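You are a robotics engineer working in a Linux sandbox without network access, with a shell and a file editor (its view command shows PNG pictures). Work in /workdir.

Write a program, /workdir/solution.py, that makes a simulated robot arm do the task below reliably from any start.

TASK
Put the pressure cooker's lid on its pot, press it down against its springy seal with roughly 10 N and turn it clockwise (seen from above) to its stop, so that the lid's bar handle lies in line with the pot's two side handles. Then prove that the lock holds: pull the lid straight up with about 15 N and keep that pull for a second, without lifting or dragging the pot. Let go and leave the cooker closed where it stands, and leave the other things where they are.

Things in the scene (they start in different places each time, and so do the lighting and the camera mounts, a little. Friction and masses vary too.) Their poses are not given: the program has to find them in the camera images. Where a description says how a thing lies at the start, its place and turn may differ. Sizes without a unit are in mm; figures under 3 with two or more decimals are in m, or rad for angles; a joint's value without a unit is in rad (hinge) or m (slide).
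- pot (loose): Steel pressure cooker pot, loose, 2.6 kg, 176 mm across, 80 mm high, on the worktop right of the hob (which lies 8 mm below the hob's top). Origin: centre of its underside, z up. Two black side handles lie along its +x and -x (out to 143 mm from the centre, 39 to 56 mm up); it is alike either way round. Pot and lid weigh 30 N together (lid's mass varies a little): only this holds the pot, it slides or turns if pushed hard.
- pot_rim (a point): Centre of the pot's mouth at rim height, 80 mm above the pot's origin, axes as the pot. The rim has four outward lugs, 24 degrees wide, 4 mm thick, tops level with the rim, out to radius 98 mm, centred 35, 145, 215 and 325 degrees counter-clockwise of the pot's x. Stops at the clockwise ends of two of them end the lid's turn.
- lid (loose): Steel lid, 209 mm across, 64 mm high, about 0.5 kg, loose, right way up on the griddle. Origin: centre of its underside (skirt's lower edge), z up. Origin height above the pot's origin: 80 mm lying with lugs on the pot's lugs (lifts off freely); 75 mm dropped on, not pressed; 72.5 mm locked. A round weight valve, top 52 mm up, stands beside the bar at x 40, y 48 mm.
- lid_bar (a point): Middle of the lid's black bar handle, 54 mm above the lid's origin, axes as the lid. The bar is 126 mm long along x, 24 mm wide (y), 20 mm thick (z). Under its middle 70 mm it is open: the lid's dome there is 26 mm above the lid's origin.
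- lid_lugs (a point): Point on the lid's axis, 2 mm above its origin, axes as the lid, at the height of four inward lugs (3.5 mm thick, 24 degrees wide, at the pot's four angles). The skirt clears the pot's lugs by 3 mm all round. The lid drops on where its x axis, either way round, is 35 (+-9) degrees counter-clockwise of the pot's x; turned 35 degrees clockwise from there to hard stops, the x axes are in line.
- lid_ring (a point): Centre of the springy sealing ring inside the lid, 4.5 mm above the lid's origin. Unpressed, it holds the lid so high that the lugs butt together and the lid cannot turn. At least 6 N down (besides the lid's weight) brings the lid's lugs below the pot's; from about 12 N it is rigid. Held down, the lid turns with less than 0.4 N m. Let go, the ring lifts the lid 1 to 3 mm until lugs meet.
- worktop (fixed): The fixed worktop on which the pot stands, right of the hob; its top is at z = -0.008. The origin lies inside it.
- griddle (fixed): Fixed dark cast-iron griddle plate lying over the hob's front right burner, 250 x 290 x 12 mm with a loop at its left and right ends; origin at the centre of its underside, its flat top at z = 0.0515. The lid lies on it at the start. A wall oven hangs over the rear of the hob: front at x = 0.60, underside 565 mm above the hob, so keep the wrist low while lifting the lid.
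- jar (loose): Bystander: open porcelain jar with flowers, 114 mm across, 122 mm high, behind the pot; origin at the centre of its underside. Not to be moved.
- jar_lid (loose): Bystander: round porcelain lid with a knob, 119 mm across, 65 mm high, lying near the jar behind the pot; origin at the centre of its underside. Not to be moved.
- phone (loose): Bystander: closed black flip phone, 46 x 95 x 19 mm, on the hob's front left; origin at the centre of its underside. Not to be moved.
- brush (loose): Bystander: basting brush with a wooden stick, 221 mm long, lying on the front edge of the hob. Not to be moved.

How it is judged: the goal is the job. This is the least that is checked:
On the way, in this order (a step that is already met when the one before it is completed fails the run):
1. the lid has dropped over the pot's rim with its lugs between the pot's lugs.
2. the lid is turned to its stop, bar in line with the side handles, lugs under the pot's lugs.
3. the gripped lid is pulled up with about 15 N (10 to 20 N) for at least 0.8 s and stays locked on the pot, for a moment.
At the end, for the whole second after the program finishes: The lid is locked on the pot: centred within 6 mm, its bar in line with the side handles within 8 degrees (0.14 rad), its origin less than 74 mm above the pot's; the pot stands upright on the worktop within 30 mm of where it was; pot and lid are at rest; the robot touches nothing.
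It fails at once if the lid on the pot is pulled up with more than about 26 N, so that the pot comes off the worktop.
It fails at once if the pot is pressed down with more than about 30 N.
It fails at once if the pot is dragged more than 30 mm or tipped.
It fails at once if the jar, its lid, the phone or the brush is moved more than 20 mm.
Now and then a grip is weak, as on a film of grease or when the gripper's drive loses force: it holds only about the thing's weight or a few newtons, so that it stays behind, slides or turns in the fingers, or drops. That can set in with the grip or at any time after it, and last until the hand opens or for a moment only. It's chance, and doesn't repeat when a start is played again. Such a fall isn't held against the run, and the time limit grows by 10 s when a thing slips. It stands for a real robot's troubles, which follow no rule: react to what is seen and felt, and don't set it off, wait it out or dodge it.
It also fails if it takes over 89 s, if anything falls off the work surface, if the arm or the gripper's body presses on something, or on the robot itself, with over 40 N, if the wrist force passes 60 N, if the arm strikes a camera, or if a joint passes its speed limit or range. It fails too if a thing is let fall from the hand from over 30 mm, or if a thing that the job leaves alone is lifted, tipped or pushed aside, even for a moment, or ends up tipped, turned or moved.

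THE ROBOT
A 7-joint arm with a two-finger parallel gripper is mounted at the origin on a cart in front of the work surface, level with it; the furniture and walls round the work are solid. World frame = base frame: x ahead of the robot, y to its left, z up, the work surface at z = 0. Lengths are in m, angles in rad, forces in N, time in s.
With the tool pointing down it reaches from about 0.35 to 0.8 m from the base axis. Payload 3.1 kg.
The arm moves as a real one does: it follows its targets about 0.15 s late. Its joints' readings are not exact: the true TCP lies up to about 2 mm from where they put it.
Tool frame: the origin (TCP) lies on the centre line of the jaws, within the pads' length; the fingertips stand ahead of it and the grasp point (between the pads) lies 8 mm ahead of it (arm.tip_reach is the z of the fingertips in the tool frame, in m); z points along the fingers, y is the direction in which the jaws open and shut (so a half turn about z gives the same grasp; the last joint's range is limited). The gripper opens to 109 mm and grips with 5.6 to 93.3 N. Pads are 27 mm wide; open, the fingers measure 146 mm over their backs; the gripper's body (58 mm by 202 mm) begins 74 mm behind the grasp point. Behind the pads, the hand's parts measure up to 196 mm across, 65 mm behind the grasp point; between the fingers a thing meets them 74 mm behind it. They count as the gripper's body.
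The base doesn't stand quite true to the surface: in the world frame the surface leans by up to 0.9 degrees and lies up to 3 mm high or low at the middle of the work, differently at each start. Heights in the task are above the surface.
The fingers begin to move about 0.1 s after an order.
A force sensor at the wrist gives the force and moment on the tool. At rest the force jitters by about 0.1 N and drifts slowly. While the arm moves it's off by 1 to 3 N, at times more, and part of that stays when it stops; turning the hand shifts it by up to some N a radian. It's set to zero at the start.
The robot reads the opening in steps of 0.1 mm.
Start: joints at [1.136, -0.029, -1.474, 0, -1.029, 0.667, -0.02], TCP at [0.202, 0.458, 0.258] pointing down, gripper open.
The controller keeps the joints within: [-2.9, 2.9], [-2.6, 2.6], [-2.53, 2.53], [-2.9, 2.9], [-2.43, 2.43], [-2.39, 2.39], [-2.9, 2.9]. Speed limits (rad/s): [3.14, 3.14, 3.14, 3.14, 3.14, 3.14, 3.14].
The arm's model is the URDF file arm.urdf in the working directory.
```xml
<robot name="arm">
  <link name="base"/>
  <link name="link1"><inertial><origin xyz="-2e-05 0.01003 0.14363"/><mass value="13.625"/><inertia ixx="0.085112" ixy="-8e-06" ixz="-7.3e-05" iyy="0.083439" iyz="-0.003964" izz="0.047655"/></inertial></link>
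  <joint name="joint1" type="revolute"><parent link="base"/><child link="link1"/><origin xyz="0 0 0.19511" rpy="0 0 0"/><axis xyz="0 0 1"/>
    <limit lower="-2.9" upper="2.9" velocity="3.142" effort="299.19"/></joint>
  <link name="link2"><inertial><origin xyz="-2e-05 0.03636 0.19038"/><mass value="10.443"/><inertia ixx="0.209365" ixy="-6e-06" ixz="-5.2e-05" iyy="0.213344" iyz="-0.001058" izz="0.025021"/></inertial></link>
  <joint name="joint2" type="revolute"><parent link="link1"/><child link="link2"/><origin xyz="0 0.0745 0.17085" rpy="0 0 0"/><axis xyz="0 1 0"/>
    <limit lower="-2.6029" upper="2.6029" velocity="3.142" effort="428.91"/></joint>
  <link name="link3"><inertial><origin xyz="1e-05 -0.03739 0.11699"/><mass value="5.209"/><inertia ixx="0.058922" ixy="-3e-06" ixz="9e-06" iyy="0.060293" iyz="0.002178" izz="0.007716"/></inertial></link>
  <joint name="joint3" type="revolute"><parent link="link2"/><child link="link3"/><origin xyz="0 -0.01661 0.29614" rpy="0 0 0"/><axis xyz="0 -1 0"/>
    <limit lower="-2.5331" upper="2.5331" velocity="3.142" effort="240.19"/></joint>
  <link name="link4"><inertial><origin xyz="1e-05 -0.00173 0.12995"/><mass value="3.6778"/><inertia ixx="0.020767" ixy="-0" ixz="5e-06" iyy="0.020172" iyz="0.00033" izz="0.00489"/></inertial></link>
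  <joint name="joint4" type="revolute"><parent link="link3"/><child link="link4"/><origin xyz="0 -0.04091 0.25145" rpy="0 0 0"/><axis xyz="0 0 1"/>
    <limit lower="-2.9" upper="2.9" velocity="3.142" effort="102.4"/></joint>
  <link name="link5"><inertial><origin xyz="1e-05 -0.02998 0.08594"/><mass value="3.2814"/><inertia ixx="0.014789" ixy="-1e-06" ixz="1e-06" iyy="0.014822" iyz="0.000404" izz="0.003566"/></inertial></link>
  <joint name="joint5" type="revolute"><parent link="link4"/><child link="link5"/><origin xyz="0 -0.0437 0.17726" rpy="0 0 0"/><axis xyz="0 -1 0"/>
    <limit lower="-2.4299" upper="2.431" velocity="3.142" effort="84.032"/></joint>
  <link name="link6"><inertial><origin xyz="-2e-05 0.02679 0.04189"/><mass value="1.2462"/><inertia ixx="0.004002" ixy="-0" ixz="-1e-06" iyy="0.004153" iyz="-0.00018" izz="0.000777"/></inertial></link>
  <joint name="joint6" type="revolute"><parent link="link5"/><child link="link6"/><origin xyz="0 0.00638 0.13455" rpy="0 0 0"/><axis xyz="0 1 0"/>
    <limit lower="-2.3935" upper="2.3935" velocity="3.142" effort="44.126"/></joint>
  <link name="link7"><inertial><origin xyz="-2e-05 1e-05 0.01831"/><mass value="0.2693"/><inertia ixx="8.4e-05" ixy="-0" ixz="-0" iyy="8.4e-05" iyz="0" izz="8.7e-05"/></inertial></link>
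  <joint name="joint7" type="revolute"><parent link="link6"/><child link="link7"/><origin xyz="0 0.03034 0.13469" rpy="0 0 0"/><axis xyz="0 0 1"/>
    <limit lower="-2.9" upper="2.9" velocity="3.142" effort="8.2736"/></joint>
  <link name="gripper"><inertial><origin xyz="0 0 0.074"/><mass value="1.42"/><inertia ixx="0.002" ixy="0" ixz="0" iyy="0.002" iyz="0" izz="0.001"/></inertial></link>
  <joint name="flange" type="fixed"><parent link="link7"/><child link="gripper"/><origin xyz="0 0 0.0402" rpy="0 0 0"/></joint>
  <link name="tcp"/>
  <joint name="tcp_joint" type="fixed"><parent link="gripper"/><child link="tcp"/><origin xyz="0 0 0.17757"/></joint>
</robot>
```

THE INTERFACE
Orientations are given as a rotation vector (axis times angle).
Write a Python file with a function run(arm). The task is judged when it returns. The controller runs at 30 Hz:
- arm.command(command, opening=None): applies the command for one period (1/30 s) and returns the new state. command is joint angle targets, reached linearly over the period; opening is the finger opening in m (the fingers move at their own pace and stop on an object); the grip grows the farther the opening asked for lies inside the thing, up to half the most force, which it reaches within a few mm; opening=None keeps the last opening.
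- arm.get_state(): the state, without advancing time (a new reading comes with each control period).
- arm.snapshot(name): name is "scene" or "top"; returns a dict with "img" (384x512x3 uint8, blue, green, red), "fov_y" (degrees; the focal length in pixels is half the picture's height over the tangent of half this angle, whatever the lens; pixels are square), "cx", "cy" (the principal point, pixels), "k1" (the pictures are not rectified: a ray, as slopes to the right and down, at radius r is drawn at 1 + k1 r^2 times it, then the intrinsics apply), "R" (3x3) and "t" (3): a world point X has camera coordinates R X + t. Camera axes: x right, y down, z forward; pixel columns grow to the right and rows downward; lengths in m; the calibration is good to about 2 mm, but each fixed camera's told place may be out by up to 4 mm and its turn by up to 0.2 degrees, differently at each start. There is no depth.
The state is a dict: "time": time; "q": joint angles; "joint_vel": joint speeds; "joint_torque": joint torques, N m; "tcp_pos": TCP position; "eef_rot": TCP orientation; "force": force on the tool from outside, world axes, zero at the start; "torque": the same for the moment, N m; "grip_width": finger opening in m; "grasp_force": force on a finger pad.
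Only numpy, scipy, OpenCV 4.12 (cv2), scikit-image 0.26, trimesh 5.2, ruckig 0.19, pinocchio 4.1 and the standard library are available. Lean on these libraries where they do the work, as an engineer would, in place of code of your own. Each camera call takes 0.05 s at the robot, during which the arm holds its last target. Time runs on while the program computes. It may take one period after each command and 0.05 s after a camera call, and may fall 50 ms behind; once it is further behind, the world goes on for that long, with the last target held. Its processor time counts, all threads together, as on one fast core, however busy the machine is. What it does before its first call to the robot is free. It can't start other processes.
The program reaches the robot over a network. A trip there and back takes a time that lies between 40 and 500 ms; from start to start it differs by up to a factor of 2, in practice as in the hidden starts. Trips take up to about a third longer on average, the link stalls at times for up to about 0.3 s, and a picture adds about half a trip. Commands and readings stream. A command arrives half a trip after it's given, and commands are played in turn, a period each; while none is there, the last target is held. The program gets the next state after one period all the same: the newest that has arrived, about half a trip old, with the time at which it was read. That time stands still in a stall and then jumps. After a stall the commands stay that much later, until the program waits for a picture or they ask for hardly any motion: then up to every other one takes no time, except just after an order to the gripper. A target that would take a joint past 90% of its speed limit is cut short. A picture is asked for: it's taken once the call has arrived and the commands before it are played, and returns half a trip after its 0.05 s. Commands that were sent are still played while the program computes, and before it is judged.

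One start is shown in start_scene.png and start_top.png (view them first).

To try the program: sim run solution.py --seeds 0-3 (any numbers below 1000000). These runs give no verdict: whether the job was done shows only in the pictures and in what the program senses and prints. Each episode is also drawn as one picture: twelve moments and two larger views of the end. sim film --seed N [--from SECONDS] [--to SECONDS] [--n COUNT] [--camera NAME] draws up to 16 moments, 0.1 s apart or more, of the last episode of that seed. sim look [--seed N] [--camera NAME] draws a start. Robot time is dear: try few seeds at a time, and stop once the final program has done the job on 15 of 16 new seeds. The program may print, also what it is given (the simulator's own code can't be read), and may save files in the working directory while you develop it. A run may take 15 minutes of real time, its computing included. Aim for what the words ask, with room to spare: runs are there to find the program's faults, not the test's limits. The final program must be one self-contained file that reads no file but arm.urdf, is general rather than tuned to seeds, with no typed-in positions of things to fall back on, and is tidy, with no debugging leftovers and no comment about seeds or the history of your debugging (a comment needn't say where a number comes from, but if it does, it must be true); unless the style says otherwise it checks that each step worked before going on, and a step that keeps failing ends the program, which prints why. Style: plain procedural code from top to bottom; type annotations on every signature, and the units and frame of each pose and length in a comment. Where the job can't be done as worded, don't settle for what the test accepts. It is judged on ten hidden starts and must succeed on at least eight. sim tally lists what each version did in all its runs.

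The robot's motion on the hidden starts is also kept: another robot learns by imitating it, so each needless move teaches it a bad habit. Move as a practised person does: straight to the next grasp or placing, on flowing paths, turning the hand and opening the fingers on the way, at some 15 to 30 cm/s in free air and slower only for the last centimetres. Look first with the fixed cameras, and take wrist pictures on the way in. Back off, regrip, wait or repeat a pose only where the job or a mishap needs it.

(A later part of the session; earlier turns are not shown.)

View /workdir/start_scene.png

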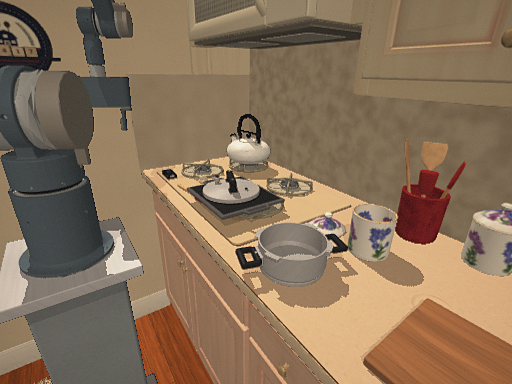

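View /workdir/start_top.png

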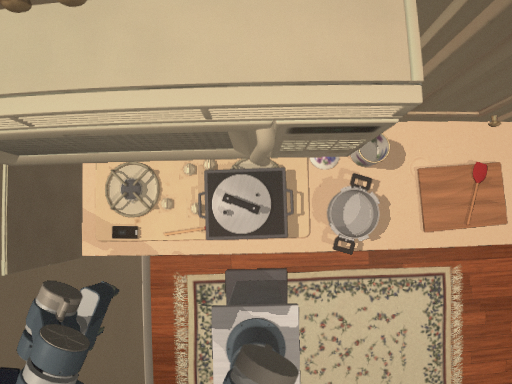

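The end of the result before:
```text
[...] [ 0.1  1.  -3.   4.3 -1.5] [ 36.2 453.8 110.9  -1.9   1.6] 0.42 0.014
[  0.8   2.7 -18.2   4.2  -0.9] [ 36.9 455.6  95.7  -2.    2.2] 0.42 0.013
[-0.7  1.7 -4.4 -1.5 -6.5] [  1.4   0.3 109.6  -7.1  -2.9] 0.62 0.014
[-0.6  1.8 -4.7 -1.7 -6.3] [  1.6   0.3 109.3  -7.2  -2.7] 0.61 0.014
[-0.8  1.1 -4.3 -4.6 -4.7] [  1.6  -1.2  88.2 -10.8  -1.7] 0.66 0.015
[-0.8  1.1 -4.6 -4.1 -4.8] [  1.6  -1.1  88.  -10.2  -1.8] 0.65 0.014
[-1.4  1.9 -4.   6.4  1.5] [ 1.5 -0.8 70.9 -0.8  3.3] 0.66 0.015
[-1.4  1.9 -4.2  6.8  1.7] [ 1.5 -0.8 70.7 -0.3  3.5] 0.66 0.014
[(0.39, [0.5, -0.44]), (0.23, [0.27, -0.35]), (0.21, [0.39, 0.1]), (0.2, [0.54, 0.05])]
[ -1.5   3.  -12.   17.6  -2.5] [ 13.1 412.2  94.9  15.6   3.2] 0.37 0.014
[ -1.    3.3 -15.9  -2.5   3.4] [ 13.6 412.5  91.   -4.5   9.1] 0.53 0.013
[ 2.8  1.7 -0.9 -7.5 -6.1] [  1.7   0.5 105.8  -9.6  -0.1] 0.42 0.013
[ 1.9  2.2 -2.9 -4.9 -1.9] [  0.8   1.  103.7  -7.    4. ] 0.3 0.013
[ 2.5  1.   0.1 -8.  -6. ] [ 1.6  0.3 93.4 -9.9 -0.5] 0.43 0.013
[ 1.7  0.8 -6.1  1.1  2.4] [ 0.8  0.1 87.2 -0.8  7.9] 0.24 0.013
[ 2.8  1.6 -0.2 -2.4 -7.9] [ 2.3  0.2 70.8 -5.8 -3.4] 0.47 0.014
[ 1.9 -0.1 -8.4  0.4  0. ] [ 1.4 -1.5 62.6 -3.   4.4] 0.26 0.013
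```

```bash
cd /workdir; sed -i 's/^LYING_SPREAD = .*/LYING_SPREAD = np.array([0.01, 0.01, 0.005, 0.001, 0.001, 0.1])/' solution.py
cat > devlib.py <<'E'
import sys,pickle
sys.path.insert(0,'/workdir')
import numpy as np, solution as S
np.set_printoptions(suppress=True,linewidth=200)
LOG=[];PICS=[];X={}
class P:
    def __init__(s,a): s.a=a
    def get_state(s): return s.a.get_state()
    def command(s,q,o=None): return s.a.command(q,o)
    def snapshot(s,n):
        d=s.a.snapshot(n);PICS.append((n,d,s.a.get_state(),len(LOG)));return d
_step=S.step
def step(h,p,o=None):
    _step(h,p,o);LOG.append((sys._getframe(1).f_code.co_name+'<'+sys._getframe(2).f_code.co_name,p.copy(),h.state,h.zero.copy()))
S.step=step
_aim=S.aim
def aim(h,c,pot):
    r=_aim(h,c,pot);X['seat']=r;X.setdefault('aims',[]).append((r,pot.copy()));return r
S.aim=aim
def go(arm):
    try: S.run(P(arm))
    finally:
        n=int(abs(PICS[0][1]['t'][1])*1e7);print('ID',n)
        pickle.dump((LOG,PICS,X),open(f'/workdir/data/r{n}.pkl','wb'))
E
cat > dev.py <<'E'
import sys
sys.path.insert(0,'/workdir')
import devlib
def run(arm): devlib.go(arm)
E
cat > go.sh <<'E'
sim run $1 --seeds $2 | tee o.txt; python - <<P
import re,os
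t=open('/workdir/o.txt').read()
for s,n in re.findall(r'seed (\d+):.*?ID (\d+)',t,re.S): os.rename(f'/workdir/data/r{n}.pkl',f'/workdir/data/${3:-log}{s}.pkl')
P
E
cat > sh.py <<'E'
import pickle,sys,numpy as np,solution as S
np.set_printoptions(suppress=True,linewidth=220,precision=2,floatmode='fixed',sign=' ')
L,P,X=pickle.load(open(f'data/{sys.argv[1]}.pkl','rb'));seat=X.get('seat'); seat=np.zeros(6) if seat is None else seat
t0,t1,k=float(sys.argv[2]),float(sys.argv[3]),int(sys.argv[4]);u=np.array([1e3]*5+[57.3])
f=lambda v,w:' '.join(w%x for x in v)
for i,(n,p,s,z) in enumerate(L):
    if t0<=s['time']<=t1 and i%k==0:
        m=S.measured_pose(s,p[5]);w=np.r_[s['force'],s['torque']+np.cross([0,0,S.SENSOR_Z],s['force'])]-z
        print('%5.2f'%s['time'],n[-14:].ljust(14),f((p-seat)*u,'%5.1f'),'|',f(((m-seat)*u)[[2,5]],'%5.1f'),'|',f(w[:3],'%5.1f'),f(w[3:],'%5.2f'),'| %.1f %.0f'%(s['grip_width']*1e3,s['grasp_force']))
E
bash go.sh dev.py 0-2
```

```text
seed 0: ran (59.43 s, 0.22 s of it while the program computed)
  peaks (forces smoothed over 0.04 s; joint_speed as a share of its limit): {'wrist_N': 30.7, 'joint_speed': 0.21}
  printed:
    aim [ 1.1  0.  -1.8 -1.4 -2.5 -0. ] 0.46153846153846156
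    press 11.8583 0.07139598533460664 [-1.6   1.9   8.55  0.03 -0.04 -0.01]
    stop 15.0667 -0.07416352282791792 0.0709857753964969 [-1.85 -1.4  10.36  0.06 -0.07  0.6 ]
    The grip slipped: taking the bar again.
    The grip slipped: taking the bar again.
    The grip slipped: taking the bar again.
    The grip slipped: taking the bar again.
    Stopped: the lid does not hold against the pull.
    ID 5935111
seed 1: ran (38.13 s, 0.23 s of it while the program computed)
  peaks (forces smoothed over 0.04 s; joint_speed as a share of its limit): {'wrist_N': 14.13, 'joint_speed': 0.37}
  printed:
    aim [-1.2  1.2 -2.2  5.6 -2.  -0. ] 0.5024154589371981
    press 11.55 0.0709775556949257 [-1.69  1.77  8.51 -0.01  0.11  0.03]
    The lid is not seated: lifting it to aim again.
    aim [-1.4  1.4 -2.2  5.3 -1.1 -0. ] 0.5410628019323671
    press 22.575 0.07131768389973013 [ 3.17  0.15  8.68 -0.11  0.31  0.06]
    The lid is not seated: lifting it to aim again.
    aim [-2.6  1.3 -2.3  5.2 -1.5 -0. ] 0.5507246376811594
    press 32.425 0.07867612314549716 [-2.17  1.56  9.28 -0.43 -0.28 -0.12]
    The lid is not seated: lifting it to aim again.
    aim [-1.7  0.4 -1.6 -5.1  2.4  0. ] 0.5748792270531401
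    press 35.9583 0.07755562200008373 [-0.6   0.95 10.23 -0.52 -0.35 -0.09]
    The lid is not seated: lifting it to aim again.
    Stopped: the lid will not go down over the pot's rim and turn.
    ID 5627053
seed 2: ran (30.87 s, 0.2 s of it while the program computed)
  peaks (forces smoothed over 0.04 s; joint_speed as a share of its limit): {'wrist_N': 15.82, 'joint_speed': 0.37}
  printed:
    aim [-0.9  1.4 -0.7  0.5 -3.3  0. ] 0.5776699029126213
    press 11.7417 0.07231559377689724 [-1.85  1.67  8.64  0.06  0.07  0.01]
    The lid is not seated: lifting it to aim again.
    aim [-1.3  1.5 -1.   0.4 -1.8  0. ] 0.5485436893203883
    press 22.025 0.07750758859223354 [ 0.3  -2.02  8.9  -0.1   0.4   0.  ]
    The lid is not seated: lifting it to aim again.
    aim [-2.9  2.2  0.2  2.6  8.3  0. ] 0.5533980582524272
    press 25.2 0.08103004084279701 [-1.57  2.13 10.53 -0.11 -0.02 -0.04]
    The lid is not seated: lifting it to aim again.
    aim [-2.2  1.6 -1.2 -3.3  9.3  0. ] 0.6262135922330098
    press 28.65 0.07985735765972783 [-1.58  2.61  9.51 -0.51 -0.13 -0.04]
    The lid is not seated: lifting it to aim again.
    Stopped: the lid will not go down over the pot's rim and turn.
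    ID 5769826
seed 0 drawn, picture: /workdir/pics/film_15_0.png
seed 1 drawn, picture: /workdir/pics/film_15_1.png
seed 2 drawn, picture: /workdir/pics/film_15_2.png
3 run
```

```bash
cd /workdir; python sh.py log0 0 27 7; echo; python sh.py log1 7.5 18 4;  echo; python sh.py log2 11 18 5
```

```text
 0.63 glide<fetch    -311.3 886.2 202.6 -19.0   4.3 102.4 | 202.7 102.4 |  -0.1  -0.1  -0.0  0.02 -0.00 -0.00 | 109.4 0
 0.88 glide<fetch    -305.6 879.0 201.0 -18.6   4.2 102.3 | 202.5 102.4 |  -0.1  -0.3   0.5  0.05 -0.02  0.01 | 107.9 0
 1.11 glide<fetch    -279.2 846.2 193.5 -17.0   3.9 101.7 | 200.3 102.5 |  -0.5   1.3  -0.2 -0.19 -0.07 -0.00 | 66.6 0
 1.36 glide<fetch    -239.8 797.1 182.4 -14.6   3.4 100.8 | 195.7 102.0 |  -1.1   2.9  -0.8 -0.56 -0.18 -0.01 | 60.0 0
 1.57 glide<fetch    -199.7 747.1 171.0 -12.1   2.9  99.9 | 186.8 101.2 |  -0.9   0.6  -0.2 -0.14 -0.18  0.01 | 60.0 0
 1.82 glide<fetch    -159.6 697.1 159.7  -9.7   2.3  98.9 | 175.0 100.1 |  -0.0   0.4   0.1 -0.12  0.02 -0.02 | 60.0 0
 2.02 glide<fetch    -119.4 647.1 148.3  -7.2   1.8  98.0 | 165.4  99.3 |   0.8   0.4  -0.7 -0.11  0.20  0.00 | 60.0 0
 2.29 glide<fetch    -79.3 597.1 136.9  -4.8   1.3  97.1 | 153.2  98.2 |   0.8   0.9   0.8 -0.21  0.20 -0.02 | 60.0 0
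 2.52 glide<fetch    -39.2 547.2 125.6  -2.3   0.8  96.2 | 140.9  97.3 |  -1.4  -0.3  -0.2  0.04 -0.32  0.01 | 60.0 0
 2.73 glide<fetch     -7.3 507.4 116.4  -0.4   0.4  95.5 | 130.4  96.5 |   1.0   1.0  -1.7 -0.26  0.22 -0.00 | 60.0 0
 2.99 glide<fetch      3.4 494.2 101.8   0.3   0.3  95.2 | 118.2  95.5 |   0.4  -2.0  -0.1  0.35  0.04  0.00 | 60.0 0
 3.21 glide<fetch      3.6 494.1  75.2   0.3   0.3  95.2 | 108.5  95.1 |   0.3  -1.2   0.4  0.17  0.02  0.00 | 60.0 0
 3.47 glide<fetch      3.6 494.2  63.6   0.3   0.3  95.2 |  81.1  95.3 |  -0.3   0.2  -0.1 -0.08 -0.05 -0.00 | 60.0 0
 3.70 settle<fetch     3.6 494.2  63.5   0.3   0.3  95.2 |  64.3  95.3 |  -0.2   0.0  -0.7 -0.03 -0.02  0.01 | 60.0 0
 3.90 _fingers<fetch   3.6 494.2  63.5   0.3   0.3  95.2 |  64.4  95.2 |  -0.1  -0.1  -0.1  0.04 -0.01 -0.01 | 60.0 0
 4.16 _fingers<fetch   3.6 494.2  63.5   0.3   0.3  95.2 |  63.9  95.2 |  -0.3  -0.2   0.0  0.05 -0.05  0.02 | 29.9 0
 4.39 glide<fetch      3.2 494.2  64.5   0.3   0.3  95.2 |  63.7  95.2 |  -0.9   0.4   1.7 -0.09 -0.08  0.02 | 23.8 47
 4.61 glide<fetch     -3.6 494.2  83.2   0.3   0.3  95.2 |  63.7  95.2 |  -1.1   0.7   2.7 -0.10 -0.11  0.01 | 23.8 47
 4.86 glide<fetch    -15.3 493.1 115.6   0.3   0.3  95.1 |  72.9  95.2 |   0.2  -0.7  -6.8  0.14  0.03  0.01 | 23.8 47
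 5.09 glide<fetch    -19.9 471.6 130.7   0.3   0.3  92.4 | 108.2  95.1 |  -0.6   0.3  -5.4 -0.05 -0.16  0.01 | 23.8 47
 5.33 glide<fetch    -17.6 417.2 131.1   0.3   0.2  85.8 | 129.8  93.5 |  -0.5   2.0  -4.9 -0.25 -0.10  0.01 | 23.8 47
 5.55 glide<fetch    -14.7 352.9 131.1   0.2   0.2  78.0 | 130.8  88.0 |  -0.3   1.6  -3.5 -0.29 -0.05  0.00 | 23.8 47
 5.79 glide<fetch    -11.8 288.5 131.1   0.2   0.2  70.1 | 131.1  80.0 |   0.5  -1.3  -4.2  0.30  0.12  0.01 | 23.8 47
 6.03 glide<fetch     -8.9 224.1 131.1   0.1   0.1  62.3 | 130.9  71.9 |   0.7  -0.1  -4.5  0.01  0.14  0.01 | 23.8 47
 6.24 glide<fetch     -6.1 159.8 131.1   0.1   0.1  54.5 | 130.6  64.9 |  -0.7  -0.7  -4.4  0.14 -0.18 -0.00 | 23.8 47
 6.49 glide<fetch     -3.2  95.4 131.1   0.1   0.1  46.6 | 130.3  56.5 |  -0.7  -0.4  -6.1  0.06 -0.22  0.00 | 23.8 47
 6.72 glide<fetch     -0.5  35.4 131.1   0.0   0.0  39.3 | 129.5  48.7 |   1.5  -0.9  -4.1  0.18  0.32  0.01 | 23.8 47
 6.97 glide<fetch      0.9   3.9 128.9   0.0   0.0  35.5 | 128.4  40.8 |   1.0  -1.8  -4.6  0.24  0.18  0.02 | 23.8 47
 7.18 glide<fetch      1.1   0.0 110.5  -0.0   0.0  35.0 | 126.1  36.2 |   0.5  -1.7  -3.9  0.17  0.09  0.01 | 23.8 47
 7.42 glide<fetch      1.1   0.0  96.7  -0.0   0.0  35.0 | 115.5  35.1 |   0.9  -0.8  -4.2  0.11  0.08  0.01 | 23.8 47
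 7.65 settle<put_on    1.1   0.0  96.2  -0.0   0.0  35.0 |  98.0  35.0 |   0.4  -0.8  -6.3  0.19  0.07  0.01 | 23.8 47
 8.33 an_reading<aim   1.1   0.0  96.2  -0.0   0.0  35.0 |  96.6  35.0 |   1.0  -1.5  -4.4  0.28  0.19  0.00 | 23.8 47
 8.57 glide<put_on     0.9   0.0  93.0  -0.0   0.0  35.0 |  96.5  35.0 |   0.2   0.1  -4.9 -0.03  0.03 -0.01 | 23.8 47
 8.82 glide<put_on     0.1   0.0  83.0  -0.0   0.0  35.0 |  95.2  35.0 |   0.1   0.2  -4.7 -0.08  0.01  0.01 | 23.8 47
 9.04 comply<press    -0.0   0.0  82.0   0.1  -0.1  35.0 |  84.6  35.0 |  -0.4  -0.2  -5.2  0.07 -0.10 -0.01 | 23.8 47
 9.28 comply<press    -0.0   0.0  80.6   0.1  -0.2  35.0 |  82.0  35.0 |  -0.1   0.2  -4.4 -0.04 -0.01  0.02 | 23.8 47
 9.51 comply<press    -0.0   0.0  79.4   0.1  -0.2  35.0 |  81.3  35.0 |  -0.1   0.2  -5.2 -0.04 -0.02  0.00 | 23.8 47
 9.75 comply<press    -0.0   0.0  78.0   0.1  -0.2  35.0 |  79.9  35.0 |  -0.2  -0.3  -5.0  0.08 -0.03 -0.00 | 23.8 47
 9.99 comply<press    -0.0   0.0  76.4   0.1  -0.2  35.0 |  78.4  35.0 |  -0.3   0.0  -4.9 -0.02 -0.05 -0.01 | 23.8 47
10.20 comply<press    -0.0   0.0  75.2   0.1  -0.3  35.0 |  77.0  35.0 |  -0.1   0.2  -5.0 -0.04 -0.02 -0.01 | 23.8 47
10.46 comply<press    -0.0   0.0  73.6   0.1  -0.3  35.0 |  75.6  35.0 |  -0.3   0.4  -3.7  0.00 -0.07  0.01 | 23.8 47
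10.68 comply<press    -0.0   0.0  72.5   0.4  -0.4  35.0 |  74.8  35.0 |  -0.3   0.6   0.7  0.13 -0.00  0.01 | 23.8 47
10.91 comply<press    -0.0   0.0  71.5   0.8  -0.6  35.0 |  73.7  35.0 |  -0.7   0.6   3.2  0.12 -0.01 -0.01 | 23.8 47
11.16 comply<press    -0.0   0.0  70.8   1.0  -0.7  35.0 |  72.5  35.0 |  -1.1   1.3   5.6  0.04 -0.11 -0.00 | 23.8 47
11.37 comply<press    -0.0   0.0  70.4   1.1  -0.9  35.0 |  72.1  35.0 |  -1.6   1.5   6.7  0.06 -0.11 -0.01 | 23.8 47
11.61 comply<press    -0.1   0.1  70.0   1.1  -0.9  35.0 |  71.7  35.0 |  -1.7   1.8   7.7  0.04 -0.08 -0.01 | 23.8 47
11.86 comply<press    -0.2   0.2  69.8   1.1  -1.0  35.0 |  71.4  35.0 |  -1.6   1.9   8.6  0.03 -0.04 -0.01 | 23.8 47
12.09 y<turn_to_stop  -0.2   0.2  69.8   1.1  -1.0  33.2 |  71.2  35.0 |  -1.3   1.9   9.0  0.04  0.04  0.01 | 23.8 47
12.31 y<turn_to_stop  -0.2   0.3  69.7   1.1  -1.0  28.3 |  71.2  34.0 |  -0.7   0.7   9.0  0.15  0.07  0.26 | 23.8 47
12.55 y<turn_to_stop  -0.2   0.3  69.7   1.4  -0.8  22.3 |  71.2  29.8 |   0.0   0.5   9.5  0.11  0.12  0.26 | 23.8 47
12.78 y<turn_to_stop  -0.2   0.3  69.6   2.4  -0.5  16.3 |  71.2  24.2 |   0.1   0.2   8.7  0.17  0.11  0.26 | 23.8 47
13.02 y<turn_to_stop  -0.2   0.3  69.6   3.6  -0.2  10.3 |  71.1  18.0 |   0.5  -1.1   9.1  0.41  0.19  0.27 | 23.8 47
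13.25 y<turn_to_stop  -0.2   0.3  69.6   4.6   0.4   6.1 |  71.1  12.0 |  -0.1  -0.5   9.1  0.17  0.06  0.25 | 23.8 47
13.45 y<turn_to_stop  -0.2   0.3  69.6   5.1   0.5   3.9 |  71.1   7.8 |  -0.6   0.0   9.9 -0.03 -0.07  0.27 | 23.8 47
13.72 y<turn_to_stop  -0.2   0.3  69.5   5.1   0.5   2.6 |  71.1   4.6 |  -0.2  -0.6   9.1  0.03 -0.02  0.27 | 23.8 47
13.95 y<turn_to_stop  -0.2   0.3  69.5   5.2   0.5   1.9 |  71.1   3.1 |  -0.7  -0.7   9.5  0.02 -0.09  0.27 | 23.8 47
14.19 y<turn_to_stop  -0.2   0.3  69.5   5.2   0.5   1.2 |  71.1   2.3 |  -0.3  -0.7   9.4  0.04 -0.01  0.27 | 23.8 47
14.41 y<turn_to_stop  -0.2   0.3  69.4   5.2   0.5   0.6 |  71.1   1.6 |  -0.1  -0.9   9.4  0.07  0.01  0.26 | 23.8 47
14.63 y<turn_to_stop  -0.2   0.3  69.4   5.2   0.5  -0.1 |  71.1   1.0 |  -0.3  -1.1   9.2  0.12 -0.01  0.28 | 23.8 47
14.88 y<turn_to_stop  -0.2   0.3  69.4   5.3   0.4  -0.8 |  71.1   0.3 |  -0.4  -1.2   9.0  0.11 -0.01  0.35 | 23.8 47
15.10 e<turn_to_stop  -0.3   0.3  69.4   5.5   0.4  -1.3 |  71.0  -0.2 |  -1.9  -1.2  10.5  0.03 -0.11  0.59 | 23.8 47
15.35 e<turn_to_stop  -0.3   0.3  69.4   5.5   0.4  -0.2 |  71.0  -0.9 |  -1.1  -1.0  10.1  0.11 -0.06  0.53 | 23.8 47
15.58 comply<pull     -0.3   0.3  69.9   5.6   0.3   0.1 |  71.0  -0.6 |  -1.1  -1.1   9.9  0.13 -0.03 -0.11 | 23.8 47
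15.81 comply<pull     -0.3   0.3  71.1   5.7   0.4   0.1 |  71.0  -0.1 |  -0.2  -1.0   9.3  0.02  0.04 -0.26 | 23.8 47
16.04 comply<pull     -0.3   0.3  72.2   5.7   0.4   0.1 |  71.7  -0.0 |   0.4  -1.2   7.8 -0.02  0.05 -0.22 | 23.8 47
16.29 comply<pull     -0.3   0.3  73.3   5.7   0.4   0.1 |  72.2  -0.0 |   0.7  -1.6   6.4 -0.06 -0.01 -0.18 | 23.8 47
16.52 comply<pull     -0.3   0.2  74.2   5.6   0.4   0.1 |  72.5  -0.0 |   1.2  -1.9   4.0 -0.17 -0.04 -0.16 | 23.8 47
16.74 comply<pull     -0.1   0.1  75.0   4.8   0.1   0.1 |  72.5   0.1 |   2.8  -3.2  -1.9 -0.33 -0.15 -0.06 | 23.8 47
16.98 comply<pull      0.2  -0.3  75.3   3.5  -0.5   0.1 |  72.6   0.1 |   3.4  -3.9  -9.1 -0.28 -0.12 -0.02 | 23.8 47
17.23 comply<pull      0.4  -0.6  75.4   2.2  -1.1   0.1 |  72.6   0.1 |   2.2  -3.0 -15.2 -0.28 -0.18  0.01 | 23.8 47
17.43 comply<pull      0.6  -0.8  75.3   1.0  -1.9   0.1 |  72.7   0.0 |   1.3  -2.4 -20.2 -0.26 -0.22  0.00 | 23.8 47
17.68 comply<pull      0.6  -0.8  75.1   0.2  -3.0   0.1 |  72.8   0.1 |  -0.5  -1.4 -29.9  0.03 -0.24 -0.01 | 23.8 47
17.93 comply<pull      0.6  -0.8  74.7   0.4  -3.4   0.1 |  73.9   0.1 |  -0.2  -0.3 -30.8  0.02 -0.02  0.01 | 23.8 47
18.15 comply<pull      0.6  -0.8  74.6   0.5  -3.4   0.1 |  74.8   0.1 |   0.4  -0.9 -30.4  0.09  0.02  0.01 | 23.8 47
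18.38 comply<pull      0.6  -0.8  74.6   0.9  -3.3   0.1 |  74.4   0.1 |  -0.2  -0.3 -30.6  0.12  0.04  0.01 | 23.8 47
18.62 comply<pull      0.6  -0.8  74.6   1.2  -3.3   0.1 |  74.5   0.1 |  -0.2  -0.4 -30.7  0.10  0.00  0.00 | 23.8 47
18.82 comply<pull      0.6  -0.8  74.6   1.4  -3.3   0.1 |  74.5   0.1 |  -0.1  -0.1 -30.8  0.02 -0.00  0.00 | 23.8 47
19.07 comply<pull      0.6  -0.8  74.6   1.9  -3.1   0.1 |  75.4   0.1 |   0.3  -1.2 -30.5  0.20  0.06  0.00 | 23.8 47
19.32 comply<pull      0.6  -0.8  74.6   2.3  -3.0   0.1 |  74.4   0.1 |  -0.4  -0.3 -31.1  0.12  0.02  0.01 | 23.8 47
19.52 comply<pull      0.6  -0.8  74.6   2.5  -2.9   0.1 |  74.8   0.1 |   0.2  -0.8 -30.7  0.12  0.07  0.00 | 23.8 47
19.77 comply<pull      0.6  -0.8  74.6   2.5  -2.9   0.1 |  74.5   0.1 |  -0.1  -0.3 -30.6  0.06  0.02 -0.00 | 23.8 47
20.02 comply<pull      0.6  -0.8  74.6   2.6  -2.9   0.1 |  74.7   0.1 |   0.0  -0.4 -30.5  0.05  0.05 -0.00 | 23.8 47
20.25 comply<pull      0.6  -0.8  74.6   2.6  -2.8   0.1 |  74.7   0.1 |  -0.0  -0.3 -30.6  0.02  0.05  0.01 | 23.8 47
20.47 comply<pull      0.6  -0.8  74.6   2.6  -2.8   0.1 |  74.7   0.1 |   0.0  -0.5 -30.5  0.08  0.04 -0.00 | 23.8 47
20.71 comply<pull      0.6  -0.8  74.6   2.7  -2.7   0.1 |  74.5   0.1 |   0.2  -0.3 -30.8  0.04  0.09  0.01 | 23.8 47
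20.96 comply<pull      0.6  -0.8  74.6   2.7  -2.7   0.1 |  74.6   0.1 |   0.1  -0.4 -30.6  0.07  0.08  0.00 | 23.8 47
21.18 comply<pull      0.6  -0.8  74.6   2.8  -2.7   0.1 |  74.8   0.1 |   0.0  -0.4 -30.3  0.07  0.02  0.00 | 23.8 47
21.43 comply<pull      0.6  -0.8  74.6   2.8  -2.6   0.1 |  74.5   0.1 |   0.1  -0.1 -30.4  0.02  0.07  0.02 | 23.8 47
21.66 comply<pull      0.6  -0.8  74.6   2.8  -2.6   0.1 |  74.6   0.1 |  -0.1  -0.1 -30.6  0.00  0.04 -0.00 | 23.8 47
21.88 comply<pull      0.6  -0.8  74.6   2.8  -2.6   0.1 |  74.6   0.1 |  -0.1  -0.2 -30.4  0.03  0.05 -0.01 | 23.8 47
22.12 comply<pull      0.6  -0.8  74.6   2.8  -2.6   0.1 |  74.6   0.1 |   0.1  -0.3 -30.5  0.05  0.05  0.00 | 23.8 47
22.35 comply<pull      0.6  -0.8  74.6   2.8  -2.6   0.1 |  74.6   0.1 |  -0.0  -0.1 -30.6  0.01  0.03  0.00 | 23.8 47
22.59 comply<pull      0.6  -0.8  74.6   2.8  -2.6   0.1 |  74.6   0.1 |  -0.0  -0.2 -30.4  0.01  0.04 -0.00 | 23.8 47
22.82 comply<pull      0.6  -0.8  74.6   2.8  -2.6   0.1 |  74.6   0.1 |   0.0  -0.0 -30.6 -0.02  0.02 -0.00 | 23.8 47
23.04 comply<pull      0.6  -0.8  74.6   2.8  -2.6   0.1 |  74.6   0.1 |   0.1  -0.2 -30.5  0.02  0.06 -0.00 | 23.8 47
23.28 comply<pull      0.6  -0.8  74.6   2.8  -2.6   0.1 |  74.6   0.1 |  -0.1  -0.3 -30.5  0.05  0.04  0.01 | 23.8 47
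23.48 comply<pull      0.6  -0.8  74.6   2.8  -2.6   0.1 |  74.6   0.1 |   0.1  -0.2 -30.6  0.02  0.06 -0.00 | 23.8 47
23.73 comply<pull      0.6  -0.8  74.6   2.8  -2.6   0.1 |  74.6   0.1 |  -0.1  -0.3 -30.6  0.05  0.03 -0.00 | 23.8 47
23.98 comply<pull      0.6  -0.8  74.6   2.8  -2.6   0.1 |  74.6   0.1 |  -0.1  -0.3 -30.5  0.03  0.02  0.00 | 23.8 47
24.06 comply<pull      0.6  -0.8  74.6   2.8  -2.6   0.1 |  74.6   0.1 |  -0.0  -0.3 -30.6  0.03  0.03  0.02 | 23.8 47
24.46 comply<pull      0.6  -0.8  74.6   2.8  -2.6   0.1 |  74.6   0.1 |  -0.0  -0.4 -30.6  0.06  0.03  0.00 | 23.8 47
24.68 fingers<regrip   0.6  -0.8  74.6   2.8  -2.6   0.1 |  74.6   0.1 |   0.1  -0.3 -30.6  0.03  0.08 -0.00 | 23.8 47
24.92 glide<regrip     0.6  -0.8  74.5   2.8  -2.6   0.1 |  85.0   0.1 |   0.3  -1.1   0.7  0.20  0.05  0.01 | 50.6 0
25.13 glide<regrip     0.6  -0.8  72.5   2.8  -2.6   0.1 |  84.8   0.1 |   0.4  -1.2   0.6  0.24  0.07  0.02 | 59.9 0
25.38 settle<regrip    0.6  -0.8  72.5   2.8  -2.6   0.1 |  78.8   0.1 |  -0.6  -0.9  -0.2  0.19 -0.12  0.02 | 60.0 0
25.60 settle<regrip    0.6  -0.8  72.5   2.8  -2.6   0.1 |  73.7   0.1 |  -0.2  -1.1  -0.0  0.23 -0.03  0.01 | 60.0 0
25.78 fingers<regrip   0.6  -0.8  72.5   2.8  -2.6   0.1 |  73.2   0.1 |   0.1   0.1   0.0 -0.04  0.03  0.01 | 60.0 0
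26.09 fingers<regrip   0.6  -0.8  72.5   2.8  -2.6   0.1 |  72.7   0.1 |   0.4   0.4  -0.1 -0.20  0.18  0.00 | 23.8 47
26.32 comply<pull      0.6  -0.8  72.9   2.4  -2.2   0.1 |  72.7   0.1 |   0.4   0.4   0.4 -0.18  0.17  0.00 | 23.8 47
26.56 comply<pull      0.6  -0.8  73.7   1.6  -1.5   0.1 |  72.7   0.1 |   0.7   0.4   0.7 -0.24  0.19 -0.00 | 23.8 47
26.79 comply<pull      0.6  -0.8  74.5   1.0  -0.8   0.1 |  72.7   0.1 |   2.6  -0.0   0.2 -0.12  0.16  0.03 | 23.8 47
26.92 comply<pull      0.8  -0.8  74.8   0.7  -0.5   0.1 |  72.7   0.1 |   4.4   0.1  -2.6 -0.08  0.14  0.05 | 23.8 47

 7.89 an_reading<aim   4.9 -13.6  96.4   0.0   0.0  42.5 |  96.7  42.5 |  -0.2  -0.8  -5.4  0.23 -0.02  0.01 | 23.8 47
 8.03 glide<put_on     4.9 -13.6  96.4   0.0   0.0  42.5 |  96.9  42.5 |   0.2  -0.2  -4.6  0.02  0.03  0.02 | 23.8 47
 8.16 glide<put_on     5.1 -13.8  94.2   0.0   0.0  42.5 |  96.6  42.5 |   0.2   0.1  -4.9 -0.03  0.05  0.00 | 23.8 47
 8.30 glide<put_on     5.6 -14.3  87.8   0.0   0.0  42.5 |  96.6  42.5 |  -0.4   0.3  -4.3 -0.06 -0.06  0.01 | 23.8 47
 8.43 glide<put_on     6.0 -14.7  83.1   0.0   0.0  42.5 |  94.3  42.5 |   0.1  -0.0  -3.9 -0.01  0.00 -0.01 | 23.8 47
 8.57 comply<press     6.1 -14.8  82.6  -0.0  -0.1  42.5 |  86.5  42.5 |  -0.2   0.2  -5.5 -0.04 -0.06 -0.01 | 23.8 47
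 8.69 comply<press     6.1 -14.8  82.2  -0.2  -0.1  42.5 |  81.8  42.5 |  -0.5   0.2  -6.1  0.01 -0.08  0.00 | 23.8 47
 8.82 comply<press     6.1 -14.8  81.2  -0.2  -0.1  42.5 |  82.6  42.5 |   0.0  -0.5  -4.4  0.06 -0.04 -0.02 | 23.8 47
 8.96 comply<press     6.1 -14.8  80.3  -0.2  -0.2  42.5 |  82.0  42.5 |  -0.7   0.3  -5.1 -0.04 -0.14 -0.01 | 23.8 47
 9.08 comply<press     6.1 -14.8  79.4  -0.2  -0.3  42.5 |  81.4  42.5 |  -0.1  -0.1  -5.0  0.03 -0.04 -0.00 | 23.8 47
 9.20 comply<press     6.1 -14.8  78.7  -0.2  -0.3  42.5 |  80.8  42.5 |  -0.0   0.0  -4.7 -0.02 -0.00 -0.01 | 23.8 47
 9.36 comply<press     6.1 -14.8  78.0  -0.2  -0.3  42.5 |  79.7  42.5 |  -0.3  -0.0  -4.9 -0.02 -0.07 -0.00 | 23.8 47
 9.50 comply<press     6.1 -14.8  77.0  -0.2  -0.3  42.5 |  78.7  42.5 |  -0.2   0.1  -5.1 -0.01 -0.03 -0.00 | 23.8 47
 9.62 comply<press     6.1 -14.8  76.1  -0.2  -0.3  42.5 |  78.0  42.5 |  -0.1  -0.1  -4.5  0.01 -0.05  0.01 | 23.8 47
 9.77 comply<press     6.1 -14.8  75.2  -0.2  -0.3  42.5 |  76.9  42.5 |  -0.1   0.2  -4.4 -0.04 -0.03  0.00 | 23.8 47
 9.88 comply<press     6.1 -14.8  74.2  -0.2  -0.3  42.5 |  76.0  42.5 |  -0.3  -0.0  -4.8  0.01 -0.08 -0.01 | 23.8 47
10.03 comply<press     6.1 -14.8  73.3  -0.3  -0.3  42.5 |  75.6  42.5 |  -0.7   0.4  -1.4 -0.04  0.18 -0.04 | 23.8 47
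10.16 comply<press     6.1 -14.8  72.8  -0.3   0.2  42.5 |  75.0  42.5 |  -0.8   0.3   0.5  0.04  0.20 -0.02 | 23.8 47
10.29 comply<press     6.1 -14.8  72.2  -0.3   0.8  42.5 |  74.2  42.5 |  -0.6   0.3   2.1  0.06  0.33 -0.04 | 23.8 47
10.43 comply<press     6.1 -14.8  71.7  -0.3   1.4  42.5 |  73.6  42.5 |  -1.2   0.8   4.1 -0.04  0.22 -0.00 | 23.8 47
10.57 comply<press     6.1 -14.8  71.4  -0.4   1.9  42.5 |  72.9  42.5 |  -1.5   1.3   5.2 -0.09  0.19  0.02 | 23.8 47
10.70 comply<press     6.0 -14.8  71.1  -0.6   2.3  42.5 |  72.3  42.5 |  -1.7   1.2   6.9 -0.10  0.17  0.04 | 23.8 47
10.81 comply<press     6.0 -14.7  70.9  -0.9   2.7  42.5 |  72.0  42.5 |  -1.8   1.5   7.4 -0.13  0.13  0.06 | 23.8 47
10.96 comply<press     6.0 -14.7  70.7  -1.1   3.0  42.5 |  71.9  42.4 |  -1.0   2.1   7.9 -0.13  0.20  0.04 | 23.8 47
11.09 comply<press     5.9 -14.6  70.6  -1.3   3.5  42.5 |  71.8  42.4 |  -1.3   1.9   7.8 -0.08  0.18  0.03 | 23.8 47
11.21 comply<press     5.9 -14.6  70.4  -1.5   3.8  42.5 |  71.8  42.4 |  -1.5   1.9   8.1 -0.06  0.15  0.04 | 23.8 47
11.35 comply<press     5.9 -14.5  70.3  -1.6   4.1  42.5 |  71.7  42.4 |  -1.5   1.9   8.1 -0.04  0.15  0.04 | 23.8 47
11.50 comply<press     5.8 -14.5  70.2  -1.6   4.3  42.5 |  71.6  42.4 |  -1.7   1.7   8.4 -0.02  0.10  0.03 | 23.8 47
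11.62 y<turn_to_stop   5.8 -14.5  70.1  -1.6   4.4  42.3 |  71.6  42.4 |  -1.9   1.8   8.5 -0.01  0.06  0.05 | 23.8 47
11.76 y<turn_to_stop   5.7 -14.4  70.1  -1.6   4.4  41.2 |  71.5  42.4 |  -1.7   1.6   8.7  0.01  0.11  0.06 | 23.8 47
11.88 y<turn_to_stop   5.7 -14.4  70.0  -1.6   4.5  39.0 |  71.5  42.1 |  -1.2   1.0   8.8  0.05  0.08  0.19 | 23.8 47
12.03 y<turn_to_stop   5.7 -14.4  70.0  -1.2   5.0  35.8 |  71.6  40.8 |   0.4  -0.2   8.2  0.29  0.33  0.21 | 23.8 47
12.16 y<turn_to_stop   5.7 -14.4  69.9  -0.6   5.8  32.4 |  71.6  38.6 |   0.3   0.0   8.0  0.17  0.30  0.20 | 23.8 47
12.28 y<turn_to_stop   5.7 -14.4  69.9  -0.4   6.3  29.0 |  71.3  35.7 |  -0.0  -0.1   9.0  0.19  0.19  0.23 | 23.8 47
12.43 y<turn_to_stop   5.7 -14.4  69.9   0.2   6.8  25.5 |  71.2  32.2 |  -0.3  -0.3  10.1  0.24  0.16  0.22 | 23.8 47
12.56 y<turn_to_stop   5.7 -14.4  69.9   0.5   7.1  22.1 |  71.2  28.7 |   0.1  -0.1   9.9  0.15  0.22  0.22 | 23.8 47
12.68 y<turn_to_stop   5.7 -14.4  69.9   0.7   7.4  18.7 |  71.2  25.5 |  -0.5   0.0  10.0  0.12  0.05  0.22 | 23.8 47
12.82 y<turn_to_stop   5.7 -14.4  69.9   1.1   7.4  15.7 |  71.2  21.9 |  -0.3  -0.1   9.6  0.14  0.06  0.22 | 23.8 47
12.96 y<turn_to_stop   5.7 -14.4  69.9   1.4   7.7  13.6 |  71.2  18.5 |   0.0   0.2   9.8  0.05  0.14  0.21 | 23.8 47
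13.08 y<turn_to_stop   5.7 -14.4  69.9   1.7   7.9  12.2 |  71.2  15.9 |  -0.5   0.4   9.3  0.00  0.01  0.22 | 23.8 47
13.22 y<turn_to_stop   5.7 -14.4  69.8   1.7   7.9  11.1 |  71.2  13.7 |  -0.2  -0.2   9.6  0.12  0.08  0.22 | 23.8 47
13.36 y<turn_to_stop   5.7 -14.4  69.8   1.7   7.9  10.4 |  71.2  12.2 |  -0.3  -0.1   9.6  0.09  0.08  0.22 | 23.8 47
13.49 y<turn_to_stop   5.7 -14.4  69.8   1.9   8.0   9.9 |  71.2  11.2 |  -0.7  -0.1   9.6  0.11 -0.02  0.22 | 23.8 47
13.62 y<turn_to_stop   5.7 -14.4  69.8   2.0   8.0   9.5 |  71.2  10.5 |  -0.5  -0.2   9.4  0.10  0.01  0.21 | 23.8 47
13.76 y<turn_to_stop   5.7 -14.4  69.8   2.0   8.1   9.1 |  71.2   9.9 |  -0.3   0.0   9.5  0.05  0.04  0.23 | 23.8 47
13.89 y<turn_to_stop   5.7 -14.4  69.8   2.1   8.1   8.7 |  71.2   9.5 |  -0.4  -0.1   9.1  0.10  0.04  0.22 | 23.8 47
14.02 y<turn_to_stop   5.7 -14.4  69.8   2.1   8.1   8.3 |  71.1   9.2 |  -0.4  -0.1   9.0  0.09  0.02  0.23 | 23.8 47
14.16 y<turn_to_stop   5.7 -14.4  69.7   2.1   8.1   8.0 |  71.1   8.8 |  -0.4   0.3   9.6  0.03  0.01  0.28 | 23.8 47
14.28 y<turn_to_stop   5.7 -14.4  69.7   2.1   8.1   7.6 |  71.1   8.6 |  -0.2   0.8   9.8  0.02 -0.01  0.41 | 23.8 47
14.43 y<turn_to_stop   5.7 -14.4  69.7   2.2   8.1   7.2 |  71.1   8.1 |  -0.2   1.0   9.6  0.03 -0.01  0.39 | 23.8 47
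14.57 y<turn_to_stop   5.7 -14.4  69.7   2.2   8.1   6.8 |  71.1   7.7 |  -0.5   1.1   9.5  0.01 -0.07  0.44 | 23.8 47
14.69 y<turn_to_stop   5.7 -14.4  69.7   2.2   8.1   6.4 |  71.1   7.4 |  -0.3   0.7   9.5  0.06 -0.00  0.44 | 23.8 47
14.82 y<turn_to_stop   5.7 -14.4  69.7   2.2   8.1   6.1 |  71.1   7.0 |  -0.1   0.9   9.9  0.05  0.02  0.46 | 23.8 47
14.94 y<turn_to_stop   5.7 -14.4  69.7   2.2   8.1   5.7 |  71.1   6.7 |  -0.6   0.9   9.7  0.03 -0.08  0.45 | 23.8 47
15.09 y<turn_to_stop   5.7 -14.4  69.7   2.2   8.1   5.3 |  71.1   6.2 |  -0.5   0.3   9.9  0.12 -0.03  0.46 | 23.8 47
15.22 y<turn_to_stop   5.7 -14.4  69.7   2.3   8.1   4.9 |  71.1   5.9 |  -0.5   0.7   9.6  0.09 -0.07  0.46 | 23.8 47
15.37 y<turn_to_stop   5.7 -14.4  69.7   2.4   8.1   4.5 |  71.1   5.5 |  -0.3   0.3   9.8  0.16  0.00  0.46 | 23.8 47
15.49 y<turn_to_stop   5.7 -14.4  69.7   2.6   8.0   4.1 |  71.1   5.1 |  -0.2   0.5   9.7  0.11 -0.01  0.45 | 23.8 47
15.62 y<turn_to_stop   5.7 -14.4  69.7   2.6   8.0   3.8 |  71.1   4.7 |  -0.5   0.7   9.5  0.11 -0.08  0.44 | 23.8 47
15.77 y<turn_to_stop   5.7 -14.4  69.6   2.7   8.0   3.4 |  71.1   4.4 |  -0.6   0.8   9.6  0.04 -0.05  0.47 | 23.8 47
15.88 y<turn_to_stop   5.7 -14.4  69.6   2.8   7.9   3.0 |  71.1   4.0 |  -1.0   0.4   9.8  0.09 -0.12  0.45 | 23.8 47
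16.02 y<turn_to_stop   5.7 -14.4  69.6   2.9   7.7   2.6 |  71.1   3.6 |  -0.9   0.8  10.1  0.07 -0.14  0.47 | 23.8 47
16.16 y<turn_to_stop   5.7 -14.4  69.6   3.2   7.4   2.2 |  71.1   3.3 |  -0.8   0.6  10.0  0.09 -0.11  0.45 | 23.8 47
16.28 y<turn_to_stop   5.7 -14.4  69.6   3.4   7.3   1.9 |  71.1   2.9 |  -0.9   0.4   9.8  0.09 -0.09  0.46 | 23.8 47
16.43 y<turn_to_stop   5.7 -14.4  69.6   3.5   7.2   1.5 |  71.1   2.5 |  -0.4   0.6  10.0  0.13 -0.05  0.45 | 23.8 47
16.56 y<turn_to_stop   5.7 -14.4  69.6   3.7   7.0   1.1 |  71.1   2.2 |  -0.8   0.6   9.8  0.09 -0.09  0.46 | 23.8 47
16.69 y<turn_to_stop   5.7 -14.4  69.6   3.7   7.0   0.7 |  71.1   1.8 |  -0.7   0.6  10.4  0.07 -0.05  0.47 | 23.8 47
16.81 glide<put_on     5.7 -14.4  69.6   3.7   6.9   0.7 |  71.1   1.5 |  -0.9   0.8  10.2  0.04 -0.10  0.45 | 23.8 47
16.97 glide<put_on     5.7 -14.4  69.6   3.7   6.9   2.3 |  71.1   1.1 |  -0.8   0.5  10.2  0.08 -0.07  0.46 | 23.8 47
17.09 glide<put_on     5.7 -14.4  69.6   3.7   6.9   7.0 |  71.1   1.2 |  -0.7   0.7  10.0  0.06 -0.07  0.05 | 23.8 47
17.22 glide<put_on     5.7 -14.4  69.6   3.7   6.9  14.7 |  71.0   3.2 |  -0.8   0.2   9.1 -0.03 -0.02 -0.26 | 23.8 47
17.37 glide<put_on     5.7 -14.4  69.6   3.7   6.9  23.9 |  71.1   9.3 |  -0.6  -0.7   8.7  0.18  0.02 -0.24 | 23.8 47
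17.49 glide<put_on     5.7 -14.4  69.6   3.7   6.9  32.6 |  71.1  16.6 |  -0.1  -0.4   9.4  0.10  0.12 -0.26 | 23.8 47
17.62 glide<put_on     5.7 -14.4  69.6   3.7   6.9  38.9 |  71.1  24.8 |  -0.8   0.2   9.6 -0.06 -0.10 -0.24 | 23.8 47
17.75 glide<put_on     5.7 -14.4  69.6   3.7   6.9  41.9 |  71.1  31.5 |  -0.6   0.6  10.0 -0.15 -0.08 -0.25 | 23.8 47
17.90 glide<put_on     5.7 -14.4  69.6   3.7   6.9  42.5 |  71.1  38.0 |   0.3   0.5   9.7 -0.14  0.11 -0.23 | 23.8 47

11.18 comply<press   -17.2 -19.9  71.4   4.2   3.2  29.0 |  72.5  29.0 |  -1.3   1.9   6.7  0.12  0.15  0.01 | 23.8 47
11.33 comply<press   -17.3 -19.8  71.2   4.6   3.6  29.0 |  72.2  29.0 |  -1.6   1.5   7.4  0.13  0.11 -0.01 | 23.8 47
11.51 comply<press   -17.3 -19.8  71.0   4.9   3.9  29.0 |  72.0  29.0 |  -1.7   1.6   8.1  0.09  0.09  0.01 | 23.8 47
11.68 comply<press   -17.4 -19.7  70.8   5.0   4.0  29.0 |  71.9  29.0 |  -1.9   1.5   8.4  0.08  0.05  0.01 | 23.8 47
11.83 y<turn_to_stop -17.4 -19.7  70.7   5.1   4.1  28.7 |  71.8  29.0 |  -1.7   1.6   8.7  0.08  0.12 -0.00 | 23.8 47
12.00 y<turn_to_stop -17.5 -19.6  70.7   5.2   4.3  26.7 |  71.7  29.0 |  -1.6   1.7   8.8  0.07  0.13 -0.01 | 23.8 47
12.17 y<turn_to_stop -17.5 -19.6  70.7   5.3   4.6  23.2 |  71.9  28.3 |  -0.4   0.8   7.6  0.04  0.21  0.20 | 23.8 47
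12.32 y<turn_to_stop -17.5 -19.6  70.6   6.0   5.3  18.9 |  71.9  26.2 |   0.1  -0.1   8.1  0.21  0.26  0.20 | 23.8 47
12.49 y<turn_to_stop -17.5 -19.6  70.5   6.7   6.0  14.6 |  71.9  22.6 |  -0.0  -0.8   7.8  0.40  0.24  0.20 | 23.8 47
12.67 y<turn_to_stop -17.5 -19.6  70.5   7.7   6.6  10.3 |  71.9  18.2 |  -0.1  -0.4   8.5  0.29  0.16  0.21 | 23.8 47
12.82 y<turn_to_stop -17.5 -19.6  70.4   8.3   7.0   6.1 |  71.9  14.1 |  -0.3   0.5   8.6  0.04  0.07  0.22 | 23.8 47
12.98 y<turn_to_stop -17.5 -19.6  70.4   8.5   7.1   2.2 |  71.8  10.0 |   0.0  -0.6   8.2  0.26  0.11  0.20 | 23.8 47
13.15 y<turn_to_stop -17.5 -19.6  70.3   8.7   7.3  -0.2 |  71.8   5.8 |   0.1  -0.3   8.7  0.17  0.10  0.21 | 23.8 47
13.34 y<turn_to_stop -17.5 -19.6  70.2   9.0   7.3  -1.9 |  71.8   1.8 |  -0.2  -0.0   8.0  0.14  0.04  0.21 | 23.8 47
13.49 y<turn_to_stop -17.5 -19.6  70.2   9.3   7.3  -2.9 |  71.8  -0.3 |  -0.5   0.1   8.4  0.10 -0.03  0.20 | 23.8 47
13.67 y<turn_to_stop -17.5 -19.6  70.1   9.5   7.3  -3.6 |  71.7  -1.9 |  -0.1   0.0   8.5  0.08  0.07  0.21 | 23.8 47
13.82 y<turn_to_stop -17.5 -19.6  70.1   9.6   7.4  -4.1 |  71.7  -2.8 |  -0.0  -0.3   8.4  0.16  0.07  0.20 | 23.8 47
14.01 y<turn_to_stop -17.5 -19.6  70.0   9.8   7.5  -4.5 |  71.7  -3.5 |  -0.4  -0.1   8.4  0.11  0.02  0.21 | 23.8 47
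14.16 y<turn_to_stop -17.5 -19.6  70.0   9.9   7.6  -5.0 |  71.6  -4.0 |   0.2   0.1   8.9  0.03  0.12  0.23 | 23.8 47
14.34 y<turn_to_stop -17.5 -19.6  69.9   9.9   7.6  -5.5 |  71.6  -4.5 |  -0.1   0.4   8.4 -0.03  0.07  0.22 | 23.8 47
14.50 y<turn_to_stop -17.5 -19.6  69.9   9.9   7.6  -6.0 |  71.6  -5.0 |  -0.2   0.0   8.8  0.07  0.04  0.23 | 23.8 47
14.67 y<turn_to_stop -17.5 -19.6  69.8   9.9   7.6  -6.5 |  71.5  -5.3 |  -0.6   0.3   9.4 -0.06  0.06  0.37 | 23.8 47
14.80 y<turn_to_stop -17.5 -19.6  69.8   9.9   7.6  -6.9 |  71.5  -5.7 |  -2.2  -0.4   9.0  0.01 -0.11  0.46 | 23.8 47
14.99 y<turn_to_stop -17.6 -19.6  69.8   9.9   7.5  -7.4 |  71.5  -6.2 |  -1.7  -0.3   9.3  0.02 -0.10  0.45 | 23.8 47
15.18 y<turn_to_stop -17.6 -19.6  69.8   9.9   7.4  -7.9 |  71.5  -6.8 |  -1.7   0.2   9.1 -0.06 -0.17  0.44 | 23.8 47
15.32 y<turn_to_stop -17.6 -19.6  69.8   9.8   7.2  -8.4 |  71.5  -7.2 |  -1.7   0.3   9.6 -0.08 -0.12  0.47 | 23.8 47
15.50 y<turn_to_stop -17.6 -19.6  69.7   9.8   7.1  -8.8 |  71.5  -7.7 |  -1.6   0.5   9.8 -0.07 -0.10  0.45 | 23.8 47
15.66 y<turn_to_stop -17.6 -19.6  69.7   9.7   6.9  -9.3 |  71.5  -8.1 |  -1.5   0.4   9.7 -0.05 -0.09  0.47 | 23.8 47
15.84 y<turn_to_stop -17.6 -19.6  69.7   9.6   6.8  -9.8 |  71.5  -8.7 |  -1.7   0.4   9.6 -0.04 -0.14  0.48 | 23.8 47
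16.00 y<turn_to_stop -17.6 -19.6  69.7   9.6   6.7 -10.3 |  71.5  -9.1 |  -1.7   0.2   9.8 -0.00 -0.14  0.46 | 23.8 47
16.16 y<turn_to_stop -17.7 -19.6  69.7   9.5   6.4 -10.8 |  71.4  -9.6 |  -1.9   0.1  10.1 -0.01 -0.18  0.47 | 23.8 47
16.34 y<turn_to_stop -17.7 -19.6  69.7   9.5   6.3 -11.2 |  71.3 -10.1 |  -1.3  -0.2  10.6  0.06 -0.08  0.45 | 23.8 47
16.51 y<turn_to_stop -17.7 -19.6  69.7   9.6   6.3 -11.7 |  71.1 -10.6 |  -1.2  -0.3  10.7  0.05 -0.00  0.47 | 23.8 47
16.68 y<turn_to_stop -17.7 -19.6  69.8   9.6   6.3 -12.2 |  71.1 -11.0 |  -1.4  -0.1  10.6  0.01 -0.09  0.46 | 23.8 47
16.79 y<turn_to_stop -17.7 -19.6  69.8   9.6   6.2 -12.7 |  71.1 -11.4 |  -1.2  -0.4  10.5  0.08 -0.07  0.46 | 23.8 47
16.99 glide<put_on   -17.7 -19.6  69.8   9.6   6.2 -13.0 |  71.1 -11.9 |  -1.4  -0.4  10.5  0.08 -0.05  0.47 | 23.8 47
17.18 glide<put_on   -17.7 -19.6  69.8   9.6   6.2 -12.0 |  71.1 -12.3 |  -1.7  -0.5  10.4  0.07 -0.12  0.47 | 23.8 47
17.33 glide<put_on   -17.7 -19.6  69.8   9.6   6.2  -6.6 |  71.1 -12.6 |  -1.4  -0.1  10.3  0.04 -0.10  0.46 | 23.8 47
17.50 glide<put_on   -17.7 -19.6  69.8   9.6   6.2   3.4 |  71.1 -11.9 |  -0.5  -0.2   9.4  0.09  0.02 -0.25 | 23.8 47
17.66 glide<put_on   -17.7 -19.6  69.8   9.6   6.2  14.9 |  71.1  -7.2 |  -0.8  -0.4  10.2  0.06 -0.09 -0.26 | 23.8 47
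17.84 glide<put_on   -17.7 -19.6  69.8   9.6   6.2  24.1 |  71.1   3.1 |   0.0   0.3  10.6 -0.16  0.12 -0.25 | 23.8 47
17.99 glide<put_on   -17.7 -19.6  69.8   9.6   6.2  28.4 |  71.1  13.1 |  -0.5  -0.4  10.4 -0.04  0.01 -0.23 | 23.8 47
```

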